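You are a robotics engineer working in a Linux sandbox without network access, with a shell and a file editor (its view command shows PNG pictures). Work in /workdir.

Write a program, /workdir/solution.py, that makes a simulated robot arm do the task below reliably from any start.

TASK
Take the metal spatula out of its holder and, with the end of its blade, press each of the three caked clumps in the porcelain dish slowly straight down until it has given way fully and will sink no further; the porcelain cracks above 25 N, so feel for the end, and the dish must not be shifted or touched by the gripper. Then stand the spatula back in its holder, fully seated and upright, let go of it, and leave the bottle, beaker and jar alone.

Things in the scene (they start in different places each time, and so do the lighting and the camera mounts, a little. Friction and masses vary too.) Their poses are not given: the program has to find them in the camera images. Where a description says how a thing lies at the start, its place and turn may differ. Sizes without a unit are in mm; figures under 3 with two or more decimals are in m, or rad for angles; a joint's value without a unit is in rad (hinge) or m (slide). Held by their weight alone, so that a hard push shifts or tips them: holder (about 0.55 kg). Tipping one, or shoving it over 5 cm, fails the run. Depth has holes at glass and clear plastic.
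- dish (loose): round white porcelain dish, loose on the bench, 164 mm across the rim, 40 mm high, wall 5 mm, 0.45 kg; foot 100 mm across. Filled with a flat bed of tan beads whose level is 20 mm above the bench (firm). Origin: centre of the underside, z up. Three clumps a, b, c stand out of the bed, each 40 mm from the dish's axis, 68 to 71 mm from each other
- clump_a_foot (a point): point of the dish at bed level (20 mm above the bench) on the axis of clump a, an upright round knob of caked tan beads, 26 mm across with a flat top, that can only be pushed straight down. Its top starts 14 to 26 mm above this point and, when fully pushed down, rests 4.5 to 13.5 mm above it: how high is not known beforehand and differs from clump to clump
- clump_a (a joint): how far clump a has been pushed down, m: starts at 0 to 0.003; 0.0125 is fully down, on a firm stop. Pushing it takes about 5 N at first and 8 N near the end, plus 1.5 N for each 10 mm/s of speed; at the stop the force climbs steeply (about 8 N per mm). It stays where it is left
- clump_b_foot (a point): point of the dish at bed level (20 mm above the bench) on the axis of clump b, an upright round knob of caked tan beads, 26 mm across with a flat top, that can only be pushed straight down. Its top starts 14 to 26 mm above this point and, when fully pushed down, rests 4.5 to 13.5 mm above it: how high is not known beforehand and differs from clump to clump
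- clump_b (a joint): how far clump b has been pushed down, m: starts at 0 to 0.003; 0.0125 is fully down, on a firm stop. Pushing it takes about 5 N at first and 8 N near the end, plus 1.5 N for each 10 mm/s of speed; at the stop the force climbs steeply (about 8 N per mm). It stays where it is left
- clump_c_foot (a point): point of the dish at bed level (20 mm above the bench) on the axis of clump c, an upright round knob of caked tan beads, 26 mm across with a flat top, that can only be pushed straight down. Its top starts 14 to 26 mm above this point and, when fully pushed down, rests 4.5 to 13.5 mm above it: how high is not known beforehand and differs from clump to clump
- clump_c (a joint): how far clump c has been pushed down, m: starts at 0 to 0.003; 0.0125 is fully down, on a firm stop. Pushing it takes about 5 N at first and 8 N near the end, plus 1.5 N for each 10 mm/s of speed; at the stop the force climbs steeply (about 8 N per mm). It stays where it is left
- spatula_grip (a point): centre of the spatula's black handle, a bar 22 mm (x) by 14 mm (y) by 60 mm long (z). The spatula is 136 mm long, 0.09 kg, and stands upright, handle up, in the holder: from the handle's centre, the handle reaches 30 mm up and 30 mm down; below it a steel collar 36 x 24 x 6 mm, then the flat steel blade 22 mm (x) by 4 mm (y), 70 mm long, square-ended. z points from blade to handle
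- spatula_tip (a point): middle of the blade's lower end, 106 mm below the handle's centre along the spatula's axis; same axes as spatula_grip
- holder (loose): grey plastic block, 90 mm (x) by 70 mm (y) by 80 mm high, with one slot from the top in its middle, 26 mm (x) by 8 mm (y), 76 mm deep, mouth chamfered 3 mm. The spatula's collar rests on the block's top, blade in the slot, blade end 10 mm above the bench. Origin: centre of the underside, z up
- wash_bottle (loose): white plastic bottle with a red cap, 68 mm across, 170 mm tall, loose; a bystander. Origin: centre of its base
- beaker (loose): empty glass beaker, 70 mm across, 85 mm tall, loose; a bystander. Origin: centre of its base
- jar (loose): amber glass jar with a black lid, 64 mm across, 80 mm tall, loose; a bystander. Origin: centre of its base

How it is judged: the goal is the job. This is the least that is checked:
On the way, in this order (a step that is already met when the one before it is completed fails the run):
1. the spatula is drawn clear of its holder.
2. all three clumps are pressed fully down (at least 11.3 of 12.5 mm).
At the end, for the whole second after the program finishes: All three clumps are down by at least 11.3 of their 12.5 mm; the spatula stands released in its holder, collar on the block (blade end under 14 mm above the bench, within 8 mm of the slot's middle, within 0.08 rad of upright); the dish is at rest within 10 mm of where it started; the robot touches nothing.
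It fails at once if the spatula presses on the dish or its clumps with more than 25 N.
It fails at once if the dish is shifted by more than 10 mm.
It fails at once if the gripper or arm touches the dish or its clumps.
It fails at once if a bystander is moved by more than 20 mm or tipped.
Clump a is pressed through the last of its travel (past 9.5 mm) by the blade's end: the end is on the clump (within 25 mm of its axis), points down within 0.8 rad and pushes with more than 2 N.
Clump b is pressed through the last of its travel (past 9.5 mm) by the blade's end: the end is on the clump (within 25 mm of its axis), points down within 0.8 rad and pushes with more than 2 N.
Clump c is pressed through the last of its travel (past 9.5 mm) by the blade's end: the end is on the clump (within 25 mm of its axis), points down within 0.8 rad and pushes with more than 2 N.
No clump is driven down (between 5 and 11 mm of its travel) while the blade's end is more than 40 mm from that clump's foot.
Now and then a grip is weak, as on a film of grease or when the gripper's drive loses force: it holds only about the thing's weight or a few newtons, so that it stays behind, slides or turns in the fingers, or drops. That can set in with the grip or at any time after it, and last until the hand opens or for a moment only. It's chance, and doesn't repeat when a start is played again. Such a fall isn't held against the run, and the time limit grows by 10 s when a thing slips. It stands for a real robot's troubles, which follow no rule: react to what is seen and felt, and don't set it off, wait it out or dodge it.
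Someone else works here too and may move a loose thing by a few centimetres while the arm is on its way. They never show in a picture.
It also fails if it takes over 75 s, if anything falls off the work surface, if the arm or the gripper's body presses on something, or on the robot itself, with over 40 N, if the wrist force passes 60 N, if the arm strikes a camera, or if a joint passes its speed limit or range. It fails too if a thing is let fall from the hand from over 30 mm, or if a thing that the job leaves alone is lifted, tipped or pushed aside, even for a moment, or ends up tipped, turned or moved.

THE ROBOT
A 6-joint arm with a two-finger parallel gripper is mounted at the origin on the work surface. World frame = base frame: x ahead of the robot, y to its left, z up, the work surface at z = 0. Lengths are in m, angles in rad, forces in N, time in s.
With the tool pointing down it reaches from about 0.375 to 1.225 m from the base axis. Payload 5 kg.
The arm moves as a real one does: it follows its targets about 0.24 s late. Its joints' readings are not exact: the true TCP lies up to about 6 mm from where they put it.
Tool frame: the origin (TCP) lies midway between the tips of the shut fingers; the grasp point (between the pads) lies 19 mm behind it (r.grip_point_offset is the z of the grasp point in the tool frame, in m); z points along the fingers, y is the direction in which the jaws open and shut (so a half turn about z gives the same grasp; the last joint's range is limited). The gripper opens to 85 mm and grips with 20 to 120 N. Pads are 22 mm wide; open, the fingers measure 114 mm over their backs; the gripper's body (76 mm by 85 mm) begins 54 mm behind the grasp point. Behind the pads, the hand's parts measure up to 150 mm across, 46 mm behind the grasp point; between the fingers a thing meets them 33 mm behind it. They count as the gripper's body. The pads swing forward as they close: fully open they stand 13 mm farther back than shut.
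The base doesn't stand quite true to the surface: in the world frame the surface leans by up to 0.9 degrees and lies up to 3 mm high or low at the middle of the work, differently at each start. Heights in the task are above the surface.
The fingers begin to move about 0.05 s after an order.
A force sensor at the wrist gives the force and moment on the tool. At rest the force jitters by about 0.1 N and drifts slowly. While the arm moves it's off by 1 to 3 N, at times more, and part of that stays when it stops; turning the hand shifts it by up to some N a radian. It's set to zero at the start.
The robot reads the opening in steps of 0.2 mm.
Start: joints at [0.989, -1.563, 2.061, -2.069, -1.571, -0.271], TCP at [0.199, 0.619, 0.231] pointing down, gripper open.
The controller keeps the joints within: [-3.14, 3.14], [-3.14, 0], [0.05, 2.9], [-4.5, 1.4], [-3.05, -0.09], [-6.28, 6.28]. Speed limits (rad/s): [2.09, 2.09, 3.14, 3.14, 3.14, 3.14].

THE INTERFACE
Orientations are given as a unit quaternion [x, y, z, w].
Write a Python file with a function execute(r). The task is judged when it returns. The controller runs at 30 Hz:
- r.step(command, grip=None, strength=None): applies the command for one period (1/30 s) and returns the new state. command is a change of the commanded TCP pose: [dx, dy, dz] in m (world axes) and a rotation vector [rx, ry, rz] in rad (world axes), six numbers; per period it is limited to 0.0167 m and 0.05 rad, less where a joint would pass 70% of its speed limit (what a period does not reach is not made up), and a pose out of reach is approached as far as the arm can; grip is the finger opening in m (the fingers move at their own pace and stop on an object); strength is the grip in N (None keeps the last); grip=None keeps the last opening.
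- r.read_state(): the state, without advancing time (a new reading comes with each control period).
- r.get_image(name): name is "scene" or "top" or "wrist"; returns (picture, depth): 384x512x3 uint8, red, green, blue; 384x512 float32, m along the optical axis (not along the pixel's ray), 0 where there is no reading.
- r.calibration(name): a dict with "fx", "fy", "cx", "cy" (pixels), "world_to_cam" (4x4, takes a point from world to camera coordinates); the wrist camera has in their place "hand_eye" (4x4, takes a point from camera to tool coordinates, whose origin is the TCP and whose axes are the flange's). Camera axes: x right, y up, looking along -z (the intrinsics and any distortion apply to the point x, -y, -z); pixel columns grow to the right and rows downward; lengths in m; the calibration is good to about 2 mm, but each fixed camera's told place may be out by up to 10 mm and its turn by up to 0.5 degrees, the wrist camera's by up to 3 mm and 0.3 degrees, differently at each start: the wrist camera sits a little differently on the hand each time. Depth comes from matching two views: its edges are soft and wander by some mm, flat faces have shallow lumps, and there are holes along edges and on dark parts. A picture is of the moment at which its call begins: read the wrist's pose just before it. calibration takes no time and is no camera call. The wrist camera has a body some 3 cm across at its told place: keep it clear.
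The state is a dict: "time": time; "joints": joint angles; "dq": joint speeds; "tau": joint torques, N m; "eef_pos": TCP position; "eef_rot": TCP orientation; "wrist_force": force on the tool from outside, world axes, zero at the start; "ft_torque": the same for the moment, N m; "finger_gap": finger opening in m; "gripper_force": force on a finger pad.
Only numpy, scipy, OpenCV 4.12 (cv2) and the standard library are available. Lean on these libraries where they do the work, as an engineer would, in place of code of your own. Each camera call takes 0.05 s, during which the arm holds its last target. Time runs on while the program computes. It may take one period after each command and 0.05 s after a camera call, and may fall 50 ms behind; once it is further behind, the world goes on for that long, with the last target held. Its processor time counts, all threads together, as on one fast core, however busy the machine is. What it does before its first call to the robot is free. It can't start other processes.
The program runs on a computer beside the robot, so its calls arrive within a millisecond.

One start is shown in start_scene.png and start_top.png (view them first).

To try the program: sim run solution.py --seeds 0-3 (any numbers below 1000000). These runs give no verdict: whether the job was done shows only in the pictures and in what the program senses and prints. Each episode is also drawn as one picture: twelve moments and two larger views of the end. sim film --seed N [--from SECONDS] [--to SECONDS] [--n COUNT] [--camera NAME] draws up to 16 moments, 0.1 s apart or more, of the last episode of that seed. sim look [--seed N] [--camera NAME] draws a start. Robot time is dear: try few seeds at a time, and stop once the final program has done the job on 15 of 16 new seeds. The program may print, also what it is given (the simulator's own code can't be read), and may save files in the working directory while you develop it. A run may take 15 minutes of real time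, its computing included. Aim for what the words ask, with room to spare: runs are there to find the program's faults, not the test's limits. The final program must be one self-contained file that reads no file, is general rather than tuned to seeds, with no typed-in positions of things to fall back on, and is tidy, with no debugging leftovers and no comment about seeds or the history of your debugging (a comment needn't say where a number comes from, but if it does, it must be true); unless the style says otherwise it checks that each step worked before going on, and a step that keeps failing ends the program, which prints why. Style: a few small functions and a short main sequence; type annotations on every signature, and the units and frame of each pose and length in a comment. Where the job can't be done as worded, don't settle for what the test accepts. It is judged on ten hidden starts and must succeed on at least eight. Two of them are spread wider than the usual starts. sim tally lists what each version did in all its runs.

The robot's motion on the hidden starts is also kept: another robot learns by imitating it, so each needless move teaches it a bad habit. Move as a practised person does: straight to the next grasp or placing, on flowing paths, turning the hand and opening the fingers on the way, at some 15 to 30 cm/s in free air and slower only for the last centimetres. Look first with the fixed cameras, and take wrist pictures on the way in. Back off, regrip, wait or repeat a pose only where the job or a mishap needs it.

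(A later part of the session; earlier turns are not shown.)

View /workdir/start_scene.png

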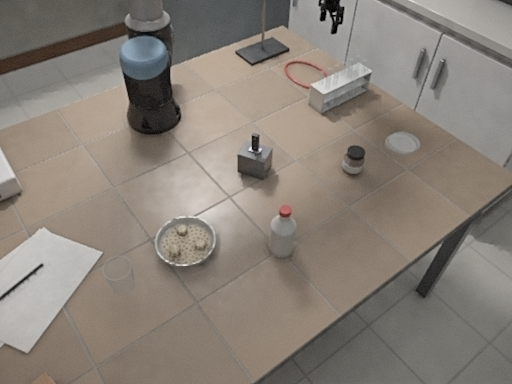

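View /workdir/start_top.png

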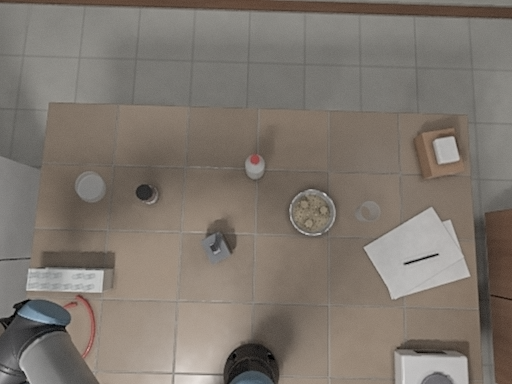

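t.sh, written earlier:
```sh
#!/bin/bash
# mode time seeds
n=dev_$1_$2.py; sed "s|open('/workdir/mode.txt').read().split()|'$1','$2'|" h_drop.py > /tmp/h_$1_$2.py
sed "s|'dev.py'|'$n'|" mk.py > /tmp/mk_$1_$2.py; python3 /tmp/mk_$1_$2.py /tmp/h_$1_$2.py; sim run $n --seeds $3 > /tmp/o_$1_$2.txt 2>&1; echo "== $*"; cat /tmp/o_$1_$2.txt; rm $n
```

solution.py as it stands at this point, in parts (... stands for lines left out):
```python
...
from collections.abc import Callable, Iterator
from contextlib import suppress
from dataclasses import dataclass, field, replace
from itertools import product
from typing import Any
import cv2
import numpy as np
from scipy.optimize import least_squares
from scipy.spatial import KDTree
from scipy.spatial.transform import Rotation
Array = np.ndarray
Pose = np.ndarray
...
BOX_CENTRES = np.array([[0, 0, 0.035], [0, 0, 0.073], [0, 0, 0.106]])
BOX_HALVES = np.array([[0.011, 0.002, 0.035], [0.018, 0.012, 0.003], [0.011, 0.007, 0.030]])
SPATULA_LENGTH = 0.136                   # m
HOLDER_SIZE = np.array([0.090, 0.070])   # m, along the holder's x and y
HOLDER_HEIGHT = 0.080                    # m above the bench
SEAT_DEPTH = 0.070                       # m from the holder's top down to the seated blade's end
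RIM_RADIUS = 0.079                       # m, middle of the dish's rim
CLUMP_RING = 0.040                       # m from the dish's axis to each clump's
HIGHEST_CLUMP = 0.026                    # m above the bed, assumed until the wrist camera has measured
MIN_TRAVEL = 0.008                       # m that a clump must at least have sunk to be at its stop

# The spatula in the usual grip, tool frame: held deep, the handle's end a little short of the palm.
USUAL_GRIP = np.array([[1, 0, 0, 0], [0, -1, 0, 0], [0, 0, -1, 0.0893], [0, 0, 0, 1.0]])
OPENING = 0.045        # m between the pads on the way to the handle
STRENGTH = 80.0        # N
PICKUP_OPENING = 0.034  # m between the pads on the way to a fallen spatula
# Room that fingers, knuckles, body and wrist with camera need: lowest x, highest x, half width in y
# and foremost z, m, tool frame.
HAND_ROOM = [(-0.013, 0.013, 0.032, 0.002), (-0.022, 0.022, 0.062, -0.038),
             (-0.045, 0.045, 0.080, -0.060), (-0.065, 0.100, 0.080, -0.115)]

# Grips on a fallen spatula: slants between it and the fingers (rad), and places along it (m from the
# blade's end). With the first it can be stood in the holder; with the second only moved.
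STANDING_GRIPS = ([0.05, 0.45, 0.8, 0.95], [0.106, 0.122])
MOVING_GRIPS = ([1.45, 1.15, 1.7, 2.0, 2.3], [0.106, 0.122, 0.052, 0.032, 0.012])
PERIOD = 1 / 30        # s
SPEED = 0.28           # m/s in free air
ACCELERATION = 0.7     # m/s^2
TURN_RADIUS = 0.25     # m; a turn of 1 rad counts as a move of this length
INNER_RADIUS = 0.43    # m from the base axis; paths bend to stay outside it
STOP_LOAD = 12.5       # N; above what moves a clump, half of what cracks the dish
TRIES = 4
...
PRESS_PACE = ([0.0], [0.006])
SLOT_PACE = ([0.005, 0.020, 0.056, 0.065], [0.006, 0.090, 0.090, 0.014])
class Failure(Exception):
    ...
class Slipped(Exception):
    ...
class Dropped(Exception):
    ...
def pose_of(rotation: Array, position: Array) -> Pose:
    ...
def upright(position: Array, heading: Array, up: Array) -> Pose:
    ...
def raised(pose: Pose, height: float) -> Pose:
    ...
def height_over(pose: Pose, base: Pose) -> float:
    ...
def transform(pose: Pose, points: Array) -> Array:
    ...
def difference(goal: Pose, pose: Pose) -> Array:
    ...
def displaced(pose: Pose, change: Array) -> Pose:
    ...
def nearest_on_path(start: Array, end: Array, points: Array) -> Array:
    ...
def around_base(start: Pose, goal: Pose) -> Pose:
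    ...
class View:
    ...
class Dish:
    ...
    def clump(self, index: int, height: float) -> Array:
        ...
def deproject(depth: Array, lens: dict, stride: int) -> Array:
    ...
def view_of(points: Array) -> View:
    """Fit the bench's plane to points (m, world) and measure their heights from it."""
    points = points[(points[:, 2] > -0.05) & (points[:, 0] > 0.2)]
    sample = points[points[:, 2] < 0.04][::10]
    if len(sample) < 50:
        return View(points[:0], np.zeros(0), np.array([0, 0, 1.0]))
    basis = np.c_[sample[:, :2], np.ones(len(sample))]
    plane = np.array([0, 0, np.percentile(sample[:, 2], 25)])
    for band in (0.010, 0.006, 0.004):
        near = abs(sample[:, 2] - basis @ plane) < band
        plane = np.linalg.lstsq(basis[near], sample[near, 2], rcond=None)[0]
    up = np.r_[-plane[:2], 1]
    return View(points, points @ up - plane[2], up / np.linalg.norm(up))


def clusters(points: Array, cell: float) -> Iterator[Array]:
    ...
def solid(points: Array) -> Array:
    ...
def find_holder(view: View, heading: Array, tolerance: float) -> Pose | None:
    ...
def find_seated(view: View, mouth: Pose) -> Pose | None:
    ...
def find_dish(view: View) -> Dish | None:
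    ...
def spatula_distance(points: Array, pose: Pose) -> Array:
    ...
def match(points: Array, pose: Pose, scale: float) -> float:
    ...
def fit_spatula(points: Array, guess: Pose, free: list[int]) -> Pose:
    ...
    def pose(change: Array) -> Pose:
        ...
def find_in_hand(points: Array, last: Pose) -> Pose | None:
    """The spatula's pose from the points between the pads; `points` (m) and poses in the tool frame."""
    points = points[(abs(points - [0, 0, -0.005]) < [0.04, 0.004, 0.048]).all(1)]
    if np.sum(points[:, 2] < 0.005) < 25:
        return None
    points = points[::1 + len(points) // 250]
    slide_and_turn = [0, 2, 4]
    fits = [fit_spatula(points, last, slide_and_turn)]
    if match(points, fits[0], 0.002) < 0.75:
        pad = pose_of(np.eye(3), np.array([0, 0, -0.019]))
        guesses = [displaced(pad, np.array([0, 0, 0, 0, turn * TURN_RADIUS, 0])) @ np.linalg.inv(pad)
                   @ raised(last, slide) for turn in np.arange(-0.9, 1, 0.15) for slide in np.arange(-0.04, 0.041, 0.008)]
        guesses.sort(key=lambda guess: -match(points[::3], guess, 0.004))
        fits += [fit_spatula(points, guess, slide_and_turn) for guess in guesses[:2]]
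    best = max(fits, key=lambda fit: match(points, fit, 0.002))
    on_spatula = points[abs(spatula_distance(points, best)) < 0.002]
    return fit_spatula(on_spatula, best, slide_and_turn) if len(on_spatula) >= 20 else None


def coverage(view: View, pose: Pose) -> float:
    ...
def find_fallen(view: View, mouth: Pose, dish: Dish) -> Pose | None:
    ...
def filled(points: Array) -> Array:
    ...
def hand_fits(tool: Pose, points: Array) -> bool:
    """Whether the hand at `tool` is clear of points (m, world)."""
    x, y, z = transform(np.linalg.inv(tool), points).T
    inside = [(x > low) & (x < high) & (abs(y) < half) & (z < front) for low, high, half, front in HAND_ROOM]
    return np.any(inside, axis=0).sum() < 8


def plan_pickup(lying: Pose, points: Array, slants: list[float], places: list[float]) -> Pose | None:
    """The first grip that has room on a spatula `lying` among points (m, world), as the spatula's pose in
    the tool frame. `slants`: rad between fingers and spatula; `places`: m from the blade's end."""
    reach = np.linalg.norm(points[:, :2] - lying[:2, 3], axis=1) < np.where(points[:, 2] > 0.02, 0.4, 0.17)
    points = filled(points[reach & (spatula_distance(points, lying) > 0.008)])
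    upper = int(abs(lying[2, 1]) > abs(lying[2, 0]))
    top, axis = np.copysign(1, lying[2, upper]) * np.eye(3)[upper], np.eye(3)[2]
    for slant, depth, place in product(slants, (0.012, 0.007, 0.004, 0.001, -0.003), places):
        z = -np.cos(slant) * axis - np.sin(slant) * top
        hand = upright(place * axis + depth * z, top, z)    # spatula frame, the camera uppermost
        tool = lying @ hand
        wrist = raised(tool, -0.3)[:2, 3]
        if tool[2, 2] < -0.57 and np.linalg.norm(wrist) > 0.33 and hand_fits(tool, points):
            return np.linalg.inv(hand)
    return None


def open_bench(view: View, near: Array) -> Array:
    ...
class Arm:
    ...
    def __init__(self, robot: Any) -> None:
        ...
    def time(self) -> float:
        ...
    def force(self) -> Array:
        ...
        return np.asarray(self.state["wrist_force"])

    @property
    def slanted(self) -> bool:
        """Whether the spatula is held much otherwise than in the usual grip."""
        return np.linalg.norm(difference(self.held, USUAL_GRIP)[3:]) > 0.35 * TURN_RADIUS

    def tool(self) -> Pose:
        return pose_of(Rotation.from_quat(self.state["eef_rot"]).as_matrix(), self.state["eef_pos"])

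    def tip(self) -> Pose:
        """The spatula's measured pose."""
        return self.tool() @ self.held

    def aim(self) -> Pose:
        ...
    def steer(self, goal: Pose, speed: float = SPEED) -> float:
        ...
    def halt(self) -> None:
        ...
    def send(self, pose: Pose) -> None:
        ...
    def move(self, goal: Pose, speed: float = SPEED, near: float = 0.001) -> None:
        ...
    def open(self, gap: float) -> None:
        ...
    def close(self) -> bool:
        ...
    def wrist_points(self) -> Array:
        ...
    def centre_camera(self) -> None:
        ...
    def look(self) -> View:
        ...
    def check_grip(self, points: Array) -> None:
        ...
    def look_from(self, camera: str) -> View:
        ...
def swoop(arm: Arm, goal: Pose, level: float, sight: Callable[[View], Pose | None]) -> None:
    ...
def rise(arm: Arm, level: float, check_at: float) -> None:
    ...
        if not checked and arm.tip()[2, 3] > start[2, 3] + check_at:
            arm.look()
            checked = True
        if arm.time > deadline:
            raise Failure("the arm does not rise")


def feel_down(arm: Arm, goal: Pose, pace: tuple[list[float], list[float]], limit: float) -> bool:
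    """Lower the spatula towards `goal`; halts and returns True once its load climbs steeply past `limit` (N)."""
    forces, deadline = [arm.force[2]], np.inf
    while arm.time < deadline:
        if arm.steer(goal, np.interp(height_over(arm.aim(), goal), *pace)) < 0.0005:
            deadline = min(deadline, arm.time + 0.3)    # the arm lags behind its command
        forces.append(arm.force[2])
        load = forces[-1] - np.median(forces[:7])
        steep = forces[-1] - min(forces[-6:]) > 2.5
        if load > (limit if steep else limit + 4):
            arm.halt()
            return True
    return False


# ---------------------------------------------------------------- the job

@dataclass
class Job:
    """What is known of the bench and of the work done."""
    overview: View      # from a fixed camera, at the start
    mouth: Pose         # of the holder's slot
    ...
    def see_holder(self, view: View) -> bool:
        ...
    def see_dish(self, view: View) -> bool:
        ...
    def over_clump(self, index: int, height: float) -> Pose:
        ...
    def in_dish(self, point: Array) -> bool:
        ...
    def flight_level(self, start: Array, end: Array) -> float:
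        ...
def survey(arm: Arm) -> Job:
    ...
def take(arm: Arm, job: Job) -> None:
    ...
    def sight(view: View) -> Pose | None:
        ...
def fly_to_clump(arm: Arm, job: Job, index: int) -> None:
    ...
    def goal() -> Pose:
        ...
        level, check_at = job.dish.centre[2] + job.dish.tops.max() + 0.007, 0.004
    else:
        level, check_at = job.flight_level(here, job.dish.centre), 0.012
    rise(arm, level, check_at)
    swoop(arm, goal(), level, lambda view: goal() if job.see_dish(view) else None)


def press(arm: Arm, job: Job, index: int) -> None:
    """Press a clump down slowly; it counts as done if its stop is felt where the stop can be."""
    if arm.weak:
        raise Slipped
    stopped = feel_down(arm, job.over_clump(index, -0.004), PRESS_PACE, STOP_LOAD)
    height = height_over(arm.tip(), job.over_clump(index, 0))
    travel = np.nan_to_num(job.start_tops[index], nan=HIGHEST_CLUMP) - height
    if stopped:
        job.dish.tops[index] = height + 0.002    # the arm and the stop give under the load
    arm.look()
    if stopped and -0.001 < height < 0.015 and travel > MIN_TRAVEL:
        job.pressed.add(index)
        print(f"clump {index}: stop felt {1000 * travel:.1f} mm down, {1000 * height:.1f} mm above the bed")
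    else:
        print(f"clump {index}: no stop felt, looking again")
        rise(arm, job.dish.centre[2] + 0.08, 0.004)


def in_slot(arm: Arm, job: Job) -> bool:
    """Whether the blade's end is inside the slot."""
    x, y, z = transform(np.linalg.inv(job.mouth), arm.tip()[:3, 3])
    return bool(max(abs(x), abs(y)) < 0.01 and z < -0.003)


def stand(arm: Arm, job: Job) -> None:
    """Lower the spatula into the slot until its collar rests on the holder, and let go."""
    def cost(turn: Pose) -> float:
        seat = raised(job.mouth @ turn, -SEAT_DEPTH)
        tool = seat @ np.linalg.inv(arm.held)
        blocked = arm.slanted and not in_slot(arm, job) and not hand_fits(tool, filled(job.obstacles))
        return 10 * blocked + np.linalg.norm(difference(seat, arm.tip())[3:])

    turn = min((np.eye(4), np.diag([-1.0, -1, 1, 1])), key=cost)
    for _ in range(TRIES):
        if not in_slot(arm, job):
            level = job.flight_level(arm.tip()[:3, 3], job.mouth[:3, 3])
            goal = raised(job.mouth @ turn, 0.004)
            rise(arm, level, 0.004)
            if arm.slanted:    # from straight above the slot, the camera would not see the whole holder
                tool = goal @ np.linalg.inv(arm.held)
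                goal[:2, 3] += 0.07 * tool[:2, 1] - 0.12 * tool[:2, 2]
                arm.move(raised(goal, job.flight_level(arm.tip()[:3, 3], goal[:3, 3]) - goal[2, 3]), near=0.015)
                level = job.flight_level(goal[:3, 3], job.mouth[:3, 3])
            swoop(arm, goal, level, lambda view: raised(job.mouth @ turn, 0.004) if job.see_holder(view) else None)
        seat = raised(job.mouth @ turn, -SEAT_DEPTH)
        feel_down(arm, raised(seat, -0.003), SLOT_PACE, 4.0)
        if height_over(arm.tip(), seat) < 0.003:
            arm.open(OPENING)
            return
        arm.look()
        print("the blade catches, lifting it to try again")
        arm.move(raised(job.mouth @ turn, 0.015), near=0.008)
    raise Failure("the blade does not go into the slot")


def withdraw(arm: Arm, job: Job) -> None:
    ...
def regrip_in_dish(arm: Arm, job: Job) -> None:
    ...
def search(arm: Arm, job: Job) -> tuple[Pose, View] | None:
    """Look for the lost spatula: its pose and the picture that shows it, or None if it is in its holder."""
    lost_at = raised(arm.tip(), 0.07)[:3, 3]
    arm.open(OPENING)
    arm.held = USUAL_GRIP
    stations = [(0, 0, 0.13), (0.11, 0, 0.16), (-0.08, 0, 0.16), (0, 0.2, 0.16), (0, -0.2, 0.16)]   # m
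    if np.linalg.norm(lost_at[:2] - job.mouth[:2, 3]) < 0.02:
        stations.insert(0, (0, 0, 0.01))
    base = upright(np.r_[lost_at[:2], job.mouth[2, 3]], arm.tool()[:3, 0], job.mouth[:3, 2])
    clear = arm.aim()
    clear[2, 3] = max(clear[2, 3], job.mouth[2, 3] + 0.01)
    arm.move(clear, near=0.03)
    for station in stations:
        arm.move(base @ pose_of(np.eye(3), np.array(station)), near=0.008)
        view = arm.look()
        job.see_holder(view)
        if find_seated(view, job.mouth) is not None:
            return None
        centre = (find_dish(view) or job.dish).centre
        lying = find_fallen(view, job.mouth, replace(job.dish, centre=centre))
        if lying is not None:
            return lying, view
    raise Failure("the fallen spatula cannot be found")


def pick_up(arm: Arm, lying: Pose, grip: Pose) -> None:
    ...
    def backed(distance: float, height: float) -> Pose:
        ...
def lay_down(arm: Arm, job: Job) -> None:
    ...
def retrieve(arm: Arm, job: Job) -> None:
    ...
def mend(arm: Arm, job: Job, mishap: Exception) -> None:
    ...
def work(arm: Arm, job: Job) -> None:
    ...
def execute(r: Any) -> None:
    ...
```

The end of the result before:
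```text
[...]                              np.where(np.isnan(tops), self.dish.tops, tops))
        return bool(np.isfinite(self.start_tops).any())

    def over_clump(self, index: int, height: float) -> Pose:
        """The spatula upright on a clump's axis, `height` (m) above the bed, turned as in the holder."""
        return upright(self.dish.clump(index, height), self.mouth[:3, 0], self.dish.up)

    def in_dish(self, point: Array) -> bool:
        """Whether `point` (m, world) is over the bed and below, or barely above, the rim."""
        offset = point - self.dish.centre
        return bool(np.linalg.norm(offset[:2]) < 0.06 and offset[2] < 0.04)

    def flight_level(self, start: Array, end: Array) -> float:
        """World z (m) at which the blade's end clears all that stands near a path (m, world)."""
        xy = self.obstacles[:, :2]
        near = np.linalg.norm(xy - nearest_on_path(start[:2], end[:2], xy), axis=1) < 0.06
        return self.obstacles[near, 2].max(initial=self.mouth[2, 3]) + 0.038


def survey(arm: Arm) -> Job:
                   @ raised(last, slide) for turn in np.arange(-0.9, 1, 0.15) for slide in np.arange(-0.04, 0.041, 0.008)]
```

```bash
cd /workdir; python3 - <<'E'
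s=open('solution.py').read()
def rep(a,b):
    global s
    assert s.count(a)==1,(s.count(a),a)
    s=s.replace(a,b)
def between(a,b,new):
    global s
    i=s.index(a);j=s.index(b,i);s=s[:i]+new+s[j:]
between("def feel_down","# ---------------------------------------------------------------- the job",'''def feel_down(arm: Arm, goal: Pose, pace: tuple[list[float], list[float]], limit: float) -> float | None:
    """Lower the spatula towards `goal`, and halt once its load climbs steeply past `limit` (N).
    Returns how far (m) it has sunk under load by then, or None if nothing has stopped it."""
    forces, touch, deadline = [arm.force[2]], arm.tip(), np.inf
    while arm.time < deadline:
        if arm.steer(goal, np.interp(height_over(arm.aim(), goal), *pace)) < 0.0005:
            deadline = min(deadline, arm.time + 0.3)    # the arm lags behind its command
        forces.append(arm.force[2])
        load = forces[-1] - np.median(forces[:7])
        steep = forces[-1] - min(forces[-6:]) > 2.5
        if load < 2.5:
            touch = arm.tip()
        elif load > (limit if steep else limit + 4):
            sunk = height_over(touch, arm.tip())
            arm.halt()
            return sunk
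    return None


''')
between("def press(","def in_slot",'''def press(arm: Arm, job: Job, index: int) -> None:
    """Press a clump down slowly. It counts as done if it was met about where its top was seen,
    and has come to a firm stop well below where it started."""
    if arm.weak:
        raise Slipped
    top = job.dish.tops[index]    # this and the other heights: m above the bed
    sunk = feel_down(arm, job.over_clump(index, -0.005), PRESS_PACE, STOP_LOAD)
    height = height_over(arm.tip(), job.over_clump(index, 0))
    start_top = np.nan_to_num(job.start_tops[index], nan=HIGHEST_CLUMP)
    if sunk is not None:
        job.dish.tops[index] = height + 0.002    # the arm and the stop give under the load
    arm.look()
    if sunk is not None and height + sunk > top - 0.007 and height < min(HIGHEST_STOP, start_top - MIN_TRAVEL):
        job.pressed.add(index)
        print(f"clump {index}: gave way by {1000 * sunk:.1f} mm, stop {1000 * height:.1f} mm above the bed")
    else:
        print(f"clump {index}: stop not confirmed, looking again")
        rise(arm, job.dish.centre[2] + 0.08, 0.004)


''')
rep("MIN_TRAVEL = 0.008 ","HIGHEST_STOP = 0.015                     # m above the bed; a pressed clump's top lies lower\nMIN_TRAVEL = 0.008 ")
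rep('''        guesses = [displaced(pad, np.array([0, 0, 0, 0, turn * TURN_RADIUS, 0])) @ np.linalg.inv(pad)
                   @ raised(last, slide) for turn in np.arange(-0.9, 1, 0.15) for slide in np.arange(-0.04, 0.041, 0.008)]
''','''        turns = [displaced(pad, np.array([0, 0, 0, 0, angle * TURN_RADIUS, 0])) @ np.linalg.inv(pad)
                 for angle in np.linspace(-0.9, 0.9, 13)]
        guesses = [turn @ raised(last, slide) for turn, slide in product(turns, np.linspace(-0.04, 0.04, 11))]
''')
rep("(points[:, 0] > 0.2)]\n","(points[:, 0] > 0.2)]    # not the floor, nor the robot's base\n")
rep('''OPENING = 0.045        # m between the pads on the way to the handle
STRENGTH = 80.0        # N
PICKUP_OPENING = 0.034  # m between the pads on the way to a fallen spatula
''','''OPENING = 0.045          # m between the pads on the way to the handle
PICKUP_OPENING = 0.034   # m between the pads on the way to a fallen spatula
STRENGTH = 80.0          # N

''')
rep('''        blocked = arm.slanted and not in_slot(arm, job) and not hand_fits(tool, filled(job.obstacles))
        return 10 * blocked + np.linalg.norm(difference(seat, arm.tip())[3:])
''','''        blocked = arm.slanted and not in_slot(arm, job) and not hand_fits(tool, filled(job.obstacles))
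        return 10 * blocked + np.linalg.norm(difference(seat, arm.tip())[3:])
''')
rep('''    """Whether the hand at `tool` is clear of points (m, world)."""
''','''    """Whether the hand at `tool` is clear of points (m, world), and the wrist of the robot's base."""
''')
rep("    return np.any(inside, axis=0).sum() < 8","    return bool(np.any(inside, axis=0).sum() < 8 and np.linalg.norm(raised(tool, -0.3)[:2, 3]) > 0.33)")
rep('''        wrist = raised(tool, -0.3)[:2, 3]
        if tool[2, 2] < -0.57 and np.linalg.norm(wrist) > 0.33 and hand_fits(tool, points):''','''        if tool[2, 2] < -0.57 and hand_fits(tool, points):    # leaning by 55 degrees at most''')
rep('''    def cost(turn: Pose) -> float:
''','''    def cost(turn: Pose) -> float:
        """Of putting the blade in either way round; `turn` is in the slot's frame."""
''')
rep('''    def tool(self) -> Pose:
''','''    def tool(self) -> Pose:
        """The tool's measured pose."""
''')
rep("(0, -0.2, 0.16)]   # m\n","(0, -0.2, 0.16)]\n")
rep("    stations = [(0, 0, 0.13)","    # Places to look from: m ahead and aside of where it was lost, and above the holder's top.\n    stations = [(0, 0, 0.13)")
open('solution.py','w').write(s)
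E
awk 'length>120' solution.py; python3 -m pyflakes solution.py 2>&1 | head -3
cat > mg.py <<'E'
import pickle,glob,numpy as np
from solution import *
seen=set()
for f in glob.glob('data/r*'):
    log,pics,cal=pickle.load(open(f,'rb'));c=cal['top'];k=c['world_to_cam'][0,3]
    if k in seen:continue
    seen.add(k);d=pics[1][3];d=d/1e4 if d.dtype=='u2' else d
    v=view_of(transform(np.linalg.inv(c['world_to_cam']),deproject(d,c,1)));o=[]
    for face in clusters(v.points[abs(v.height-.08)<.012],.005):
        _,(a,b),deg=cv2.minAreaRect(face[:,:2].astype('f4'));an=np.radians(deg+90*(a<b));fr=upright(face.mean(0),np.array([np.cos(an),np.sin(an),0]),v.up)
        lo,hi=np.percentile(transform(np.linalg.inv(fr),face),[.2,99.8],axis=0);o.append(np.round(((hi-lo)[:2]-HOLDER_SIZE)*1e3).astype(int).tolist())
    print(sorted(o,key=lambda e:np.abs(e).max())[:2])
E
python3 mg.py
```

```text
[[-3, 1], [-34, -18]]
[[-3, -5], [-38, -18]]
[[-3, -4], [-34, -21]]
[[4, -3], [-30, -17]]
[[-4, -5], [-32, -22]]
[[-5, -5], [-32, -26]]
[[-3, -2], [-36, -19]]
[[-3, 0], [-39, -19]]
[[-4, 1], [-36, -20]]
[[-2, -4], [-38, -19]]
[[-6, -1], [-38, -19]]
[[2, -2], [-37, -22]]
[[-3, -4], [-36, -21]]
[[0, -3], [-35, -20]]
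```

```bash
cd /workdir; sim run solution.py --seeds 100-107 | grep -v drawn
```

```text
seed 100: ran (29.5 s)
  peaks (forces smoothed over 0.04 s; joint_speed as a share of its limit): {'wrist_N': 14.81, 'joint_speed': 0.31}
  printed:
    clump 2: gave way by 12.9 mm, stop 9.4 mm above the bed
    clump 1: gave way by 11.5 mm, stop 6.1 mm above the bed
    clump 0: gave way by 13.2 mm, stop 7.5 mm above the bed
    done after 28.1 s
seed 101: ran (26.97 s)
  peaks (forces smoothed over 0.04 s; joint_speed as a share of its limit): {'wrist_N': 14.38, 'joint_speed': 0.22}
  printed:
    clump 1: gave way by 13.4 mm, stop 7.8 mm above the bed
    clump 2: gave way by 11.7 mm, stop 5.6 mm above the bed
    clump 0: gave way by 14.1 mm, stop 9.2 mm above the bed
    done after 25.6 s
seed 102: ran (29.45 s)
  peaks (forces smoothed over 0.04 s; joint_speed as a share of its limit): {'wrist_N': 13.86, 'joint_speed': 0.31}
  printed:
    clump 1: gave way by 12.3 mm, stop 6.5 mm above the bed
    clump 2: gave way by 14.0 mm, stop 2.3 mm above the bed
    clump 0: gave way by 11.8 mm, stop 2.7 mm above the bed
    done after 28.1 s
seed 103: ran (27.37 s)
  peaks (forces smoothed over 0.04 s; joint_speed as a share of its limit): {'wrist_N': 14.65, 'joint_speed': 0.25}
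  printed:
    clump 1: gave way by 13.6 mm, stop 3.1 mm above the bed
    clump 2: gave way by 11.5 mm, stop 5.7 mm above the bed
    clump 0: gave way by 13.1 mm, stop 4.2 mm above the bed
    done after 26.0 s
seed 104: ran (30.73 s)
  peaks (forces smoothed over 0.04 s; joint_speed as a share of its limit): {'wrist_N': 14.76, 'joint_speed': 0.29}
  printed:
    5.5 s: spatula slipped
    clump 2: gave way by 14.0 mm, stop 2.8 mm above the bed
    clump 1: gave way by 12.1 mm, stop 5.6 mm above the bed
    clump 0: gave way by 11.2 mm, stop 4.7 mm above the bed
    done after 29.4 s
seed 105: ran (32.62 s)
  peaks (forces smoothed over 0.04 s; joint_speed as a share of its limit): {'wrist_N': 14.5, 'joint_speed': 0.31}
  printed:
    7.3 s: spatula slipped
    8.7 s: spatula slipped
    11.1 s: spatula slipped
    clump 1: gave way by 13.0 mm, stop 5.7 mm above the bed
    clump 2: gave way by 11.8 mm, stop 3.8 mm above the bed
    clump 0: gave way by 13.1 mm, stop 8.5 mm above the bed
    done after 31.3 s
seed 106: ran (29.0 s)
  peaks (forces smoothed over 0.04 s; joint_speed as a share of its limit): {'wrist_N': 14.9, 'joint_speed': 0.27}
  printed:
    clump 2: gave way by 13.9 mm, stop 8.1 mm above the bed
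    clump 1: gave way by 13.0 mm, stop 1.8 mm above the bed
    clump 0: gave way by 14.0 mm, stop 5.1 mm above the bed
    done after 27.6 s
seed 107: ran (30.82 s)
  peaks (forces smoothed over 0.04 s; joint_speed as a share of its limit): {'wrist_N': 14.44, 'joint_speed': 0.32}
  printed:
    5.4 s: spatula slipped
    clump 2: gave way by 12.0 mm, stop 2.8 mm above the bed
    clump 0: gave way by 12.6 mm, stop 9.7 mm above the bed
    clump 1: gave way by 13.4 mm, stop 10.3 mm above the bed
    done after 29.5 s
8 run
```

```bash
cd /workdir; sim run solution.py --seeds 108-115 | grep -v drawn; python3 - <<'E'
import glob,cv2,numpy as np,os
ims=[]
for s in range(100,116):
    f=max(glob.glob(f'pics/film_*_{s}.png'),key=os.path.getmtime);im=cv2.imread(f)
    t=np.hstack([cv2.resize(im[740:1040,180:460],(200,214)),cv2.resize(im[830:1020,740:1040],(290,214))]);cv2.putText(t,str(s),(3,16),0,.6,(0,255,0),2);ims.append(t)
cv2.imwrite('m.png',np.vstack([np.hstack(ims[i:i+4]) for i in range(0,16,4)]))
E
```

View /workdir/m.png

```text
seed 108: ran (29.58 s)
  peaks (forces smoothed over 0.04 s; joint_speed as a share of its limit): {'wrist_N': 15.0, 'joint_speed': 0.32}
  printed:
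    clump 2: gave way by 13.1 mm, stop 8.9 mm above the bed
    clump 1: gave way by 11.6 mm, stop 7.1 mm above the bed
    clump 0: gave way by 14.0 mm, stop 7.2 mm above the bed
    done after 28.2 s
seed 109: ran (27.02 s)
  peaks (forces smoothed over 0.04 s; joint_speed as a share of its limit): {'wrist_N': 14.46, 'joint_speed': 0.31}
  printed:
    clump 2: gave way by 12.3 mm, stop 1.8 mm above the bed
    clump 1: gave way by 11.6 mm, stop 9.8 mm above the bed
    clump 0: gave way by 12.0 mm, stop 3.1 mm above the bed
    done after 25.7 s
seed 110: ran (27.63 s)
  peaks (forces smoothed over 0.04 s; joint_speed as a share of its limit): {'wrist_N': 15.05, 'joint_speed': 0.26}
  printed:
    clump 1: gave way by 12.8 mm, stop 7.1 mm above the bed
    clump 2: gave way by 11.7 mm, stop 6.3 mm above the bed
    clump 0: gave way by 13.2 mm, stop 8.5 mm above the bed
    done after 26.3 s
seed 111: ran (28.97 s)
  peaks (forces smoothed over 0.04 s; joint_speed as a share of its limit): {'wrist_N': 14.91, 'joint_speed': 0.32}
  printed:
    6.4 s: spatula slipped
    clump 1: gave way by 11.6 mm, stop 9.2 mm above the bed
    clump 2: gave way by 12.8 mm, stop 3.4 mm above the bed
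    clump 0: gave way by 11.4 mm, stop 2.4 mm above the bed
    done after 27.6 s
seed 112: ran (30.62 s)
  peaks (forces smoothed over 0.04 s; joint_speed as a share of its limit): {'wrist_N': 14.6, 'joint_speed': 0.29}
  printed:
    clump 2: gave way by 13.7 mm, stop 5.2 mm above the bed
    clump 1: gave way by 11.9 mm, stop 5.5 mm above the bed
    clump 0: gave way by 13.5 mm, stop 1.0 mm above the bed
    done after 29.3 s
seed 113: ran (27.87 s)
  peaks (forces smoothed over 0.04 s; joint_speed as a share of its limit): {'wrist_N': 15.05, 'joint_speed': 0.24}
  printed:
    clump 2: gave way by 12.0 mm, stop 5.5 mm above the bed
    clump 1: gave way by 11.4 mm, stop 2.1 mm above the bed
    clump 0: gave way by 13.6 mm, stop 6.4 mm above the bed
    done after 26.5 s
seed 114: ran (28.25 s)
  peaks (forces smoothed over 0.04 s; joint_speed as a share of its limit): {'wrist_N': 15.03, 'joint_speed': 0.3}
  printed:
    clump 2: gave way by 12.9 mm, stop 4.2 mm above the bed
    clump 1: gave way by 13.5 mm, stop 2.3 mm above the bed
    clump 0: gave way by 13.9 mm, stop 5.8 mm above the bed
    done after 26.9 s
seed 115: ran (28.8 s)
  peaks (forces smoothed over 0.04 s; joint_speed as a share of its limit): {'wrist_N': 14.14, 'joint_speed': 0.3}
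  printed:
    clump 2: gave way by 13.4 mm, stop 1.0 mm above the bed
    clump 1: gave way by 11.5 mm, stop 1.4 mm above the bed
    clump 0: gave way by 11.5 mm, stop 6.0 mm above the bed
    done after 27.4 s
8 run
```

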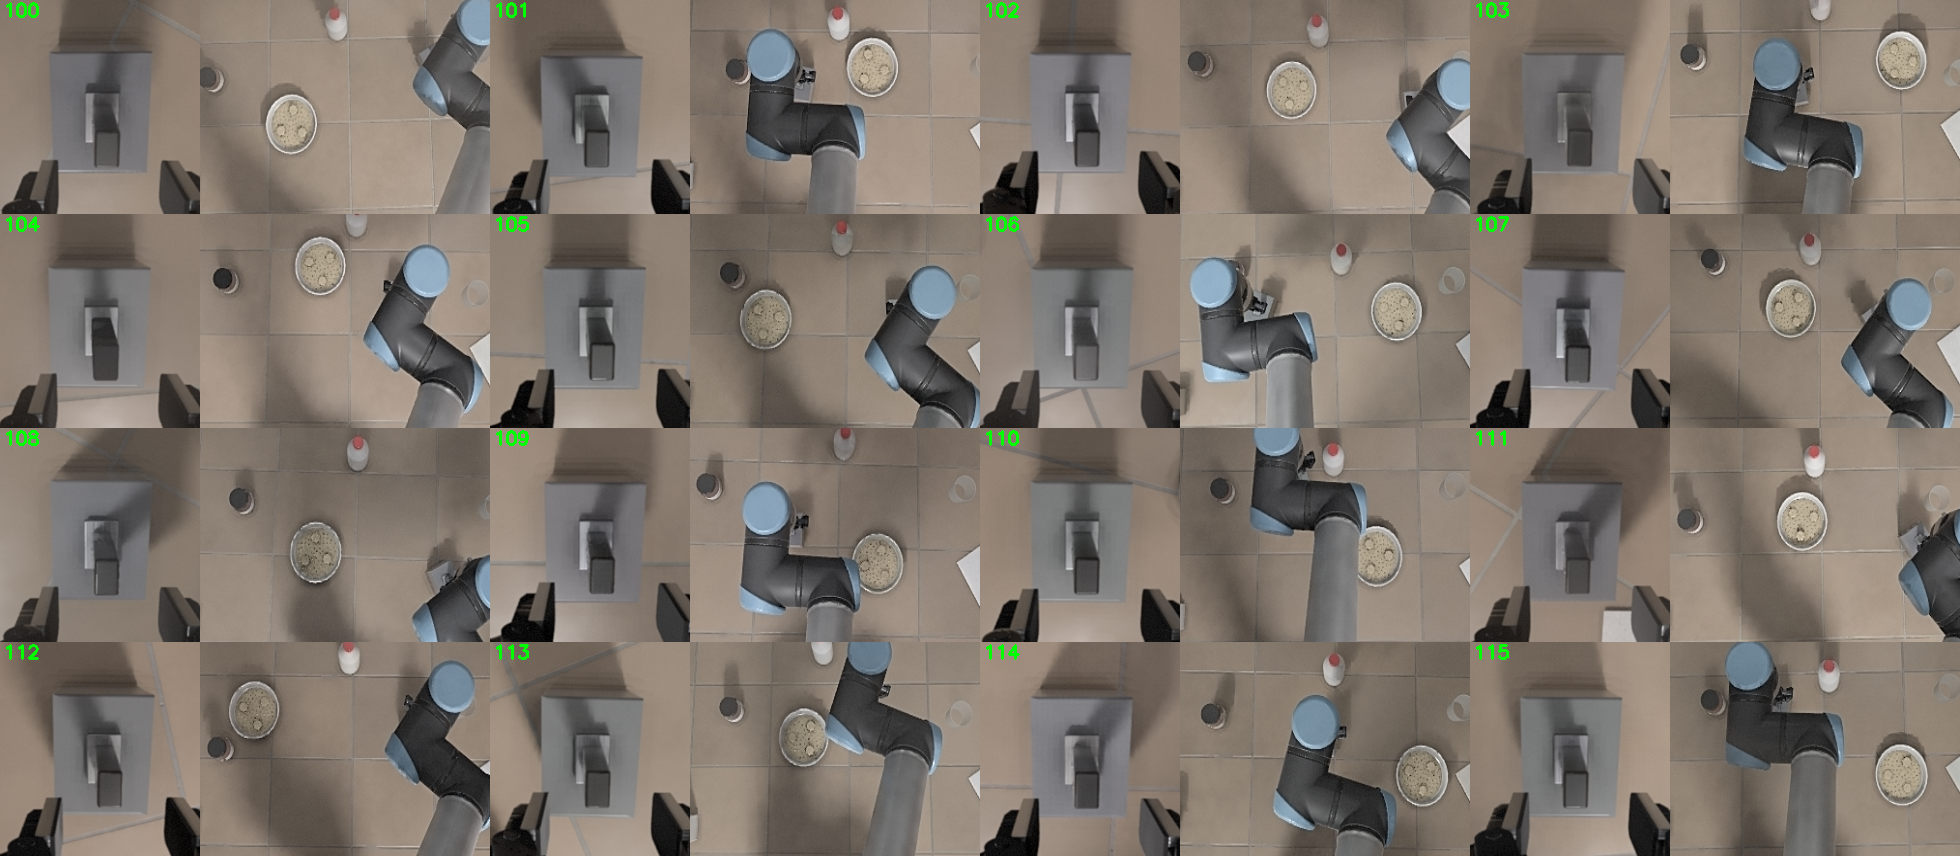

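```bash
cd /workdir; python3 - <<'E'
import glob,cv2,numpy as np,os
ims=[]
for s in range(100,116):
    im=cv2.imread(max(glob.glob(f'pics/film_*_{s}.png'),key=os.path.getmtime))
    a=cv2.cvtColor(im[0:225,0:300],6);b=cv2.cvtColor(im[450:675,900:1200],6)
    t=cv2.resize(np.dstack([b,b,a])[55:195,55:255],(480,336),interpolation=cv2.INTER_CUBIC);cv2.putText(t,str(s),(3,16),0,.6,(0,255,0),2);ims.append(t)
cv2.imwrite('/tmp/m.png',np.vstack([np.hstack(ims[i:i+4]) for i in range(0,16,4)]))
E
sim tally solution.py | tail -8; mkdir -p /tmp/dev; mv data dev.py exp.py grab.py h_drop.py hh.py m*.png mg.py mk.py mode.txt off*.py pl.py pv.py s2.py ss.py t.sh v*.py /tmp/dev; rm -rf __pycache__; ls; wc -l solution.py; grep -niE "seed|debug|open\('" solution.py
```

View /tmp/m.png

```text
version 12, dev_grease_5.5.py: 1 runs, on seeds 22; peak wrist force 14 N, highest fall 0 mm, largest shift of a thing to be left alone 0 mm
version 13, dev_drop_1.75.py: 1 runs, on seeds 12; peak wrist force 16 N, highest fall 89 mm, largest shift of a thing to be left alone 0 mm
version 14, dev_drop_1.5.py: 2 runs, on seeds 11,14; peak wrist force 24 N, highest fall 101 mm, largest shift of a thing to be left alone 1 mm
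version 15, dev_drop_17.6.py: 1 runs, on seeds 23; peak wrist force 15 N, highest fall 70 mm, largest shift of a thing to be left alone 0 mm
version 16, dev_drop_1.5.py: 1 runs, on seeds 11; peak wrist force 10 N, highest fall 52 mm, largest shift of a thing to be left alone 16 mm
version 17, dev_drop_16.3.py: 1 runs, on seeds 24; peak wrist force 14 N, highest fall 70 mm, largest shift of a thing to be left alone 0 mm
version 18, dev_drop_1.5.py: 1 runs, on seeds 11; peak wrist force 14 N, highest fall 52 mm, largest shift of a thing to be left alone 13 mm
version 19, solution.py as it stands: 16 runs, on seeds 100-115; peak wrist force 15 N, highest fall 0 mm, largest shift of a thing to be left alone 0 mm
pics
solution.py
start_scene.png
start_top.png
927 solution.py
```

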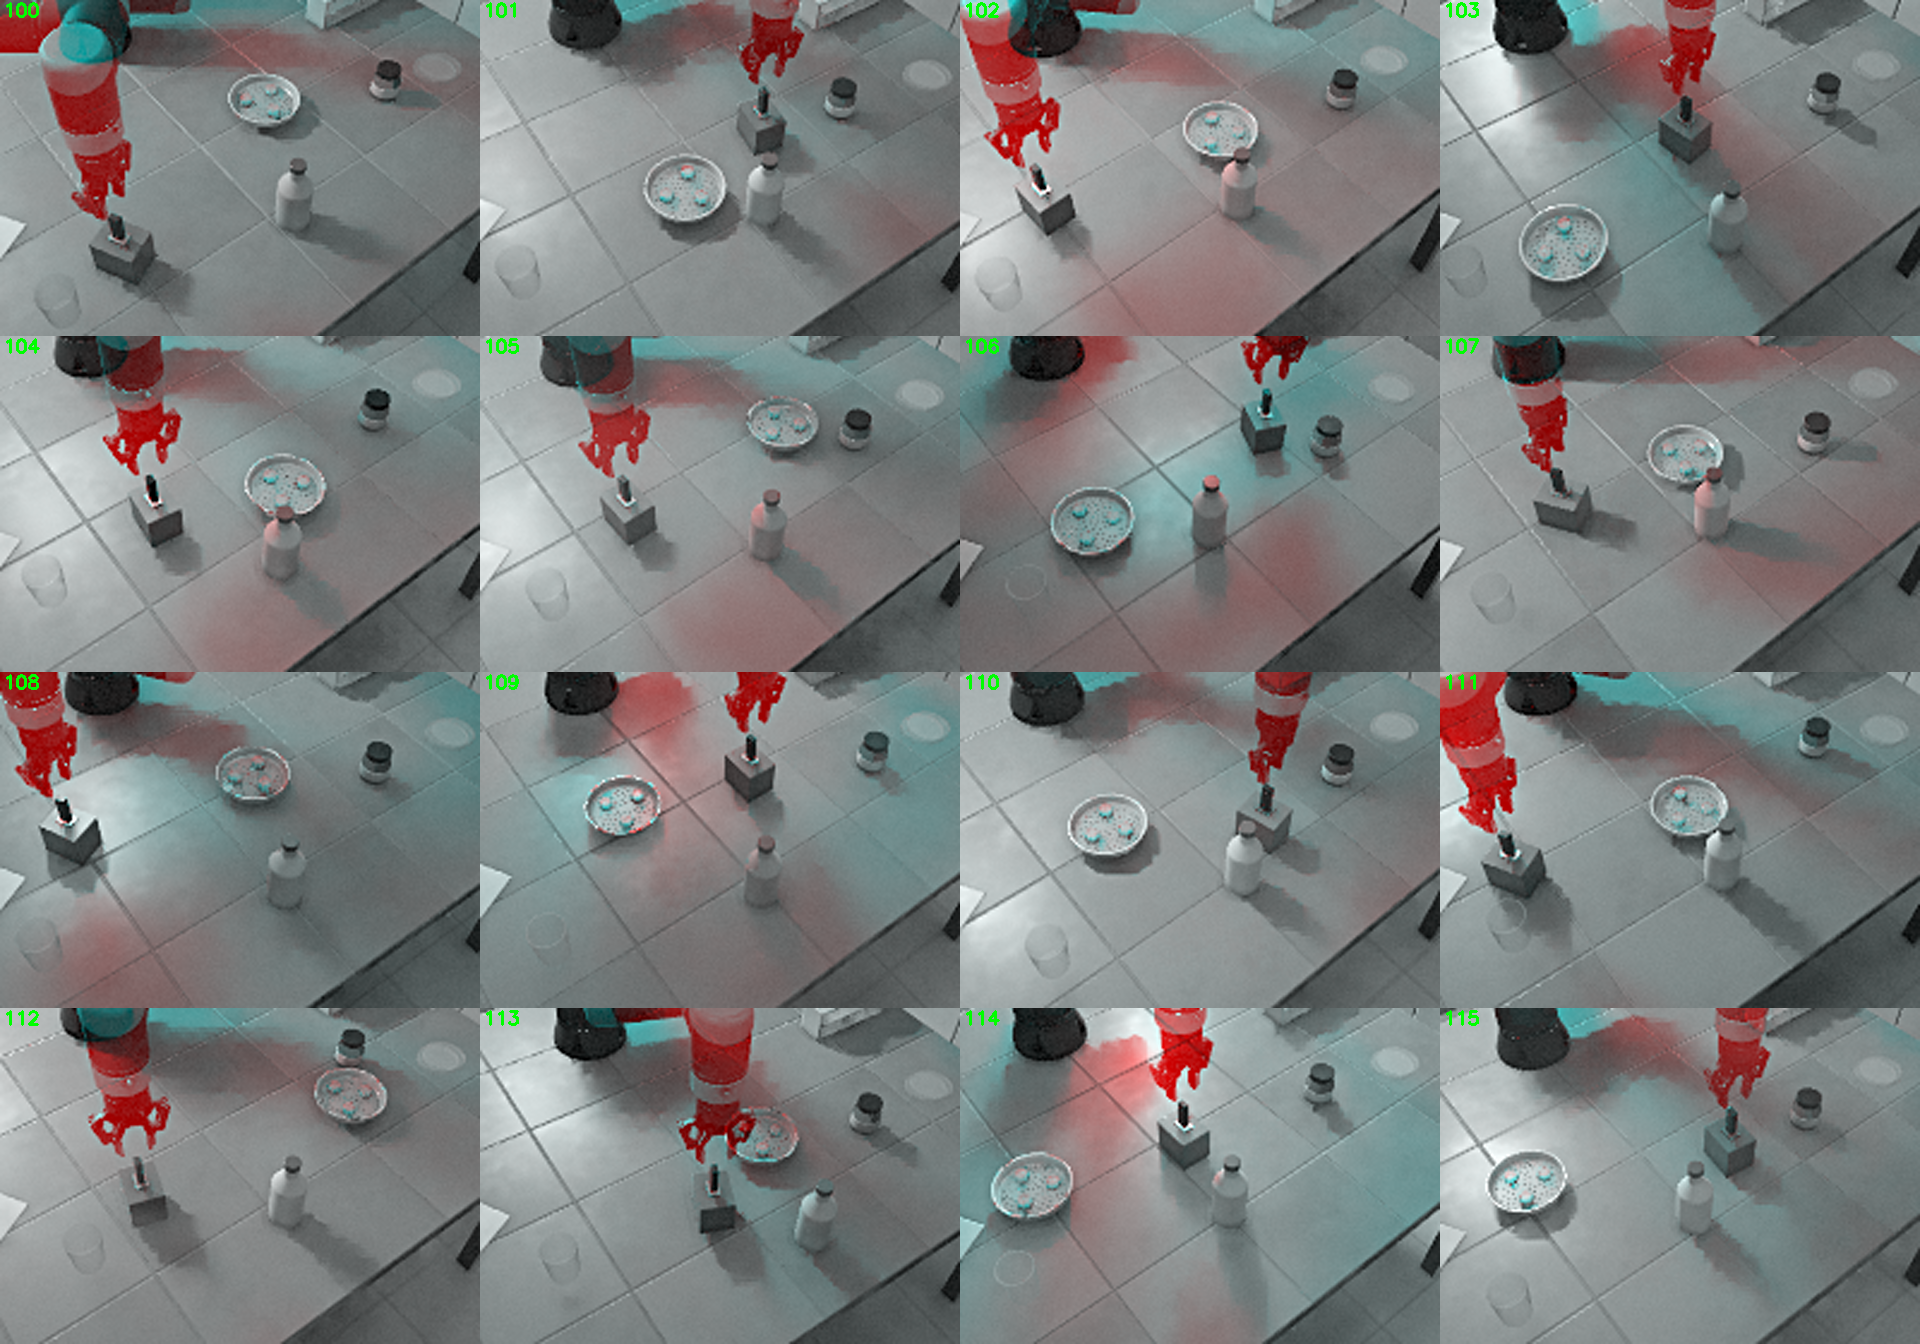

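```bash
cd /workdir; sim tally
```

```text
versions 1-7: 20 runs
version 8, dev_weak_4.5.py: 1 runs, on seeds 14; peak wrist force 15 N, highest fall 0 mm, largest shift of a thing to be left alone 0 mm
version 9, dev_drop_1.5.py: 1 runs, on seeds 11; peak wrist force 5 N, highest fall 52 mm, largest shift of a thing to be left alone 0 mm
version 10, dev_moved_0.py: 1 runs, on seeds 21; peak wrist force 15 N, highest fall 0 mm, largest shift of a thing to be left alone 0 mm
version 11, dev_grease_0.05.py: 1 runs, on seeds 20; peak wrist force 14 N, highest fall 0 mm, largest shift of a thing to be left alone 0 mm
version 12, dev_grease_5.5.py: 1 runs, on seeds 22; peak wrist force 14 N, highest fall 0 mm, largest shift of a thing to be left alone 0 mm
version 13, dev_drop_1.75.py: 1 runs, on seeds 12; peak wrist force 16 N, highest fall 89 mm, largest shift of a thing to be left alone 0 mm
version 14, dev_drop_1.5.py: 2 runs, on seeds 11,14; peak wrist force 24 N, highest fall 101 mm, largest shift of a thing to be left alone 1 mm
version 15, dev_drop_17.6.py: 1 runs, on seeds 23; peak wrist force 15 N, highest fall 70 mm, largest shift of a thing to be left alone 0 mm
version 16, dev_drop_1.5.py: 1 runs, on seeds 11; peak wrist force 10 N, highest fall 52 mm, largest shift of a thing to be left alone 16 mm
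version 17, dev_drop_16.3.py: 1 runs, on seeds 24; peak wrist force 14 N, highest fall 70 mm, largest shift of a thing to be left alone 0 mm
version 18, dev_drop_1.5.py: 1 runs, on seeds 11; peak wrist force 14 N, highest fall 52 mm, largest shift of a thing to be left alone 13 mm
version 19, solution.py as it stands: 16 runs, on seeds 100-115; peak wrist force 15 N, highest fall 0 mm, largest shift of a thing to be left alone 0 mm
```

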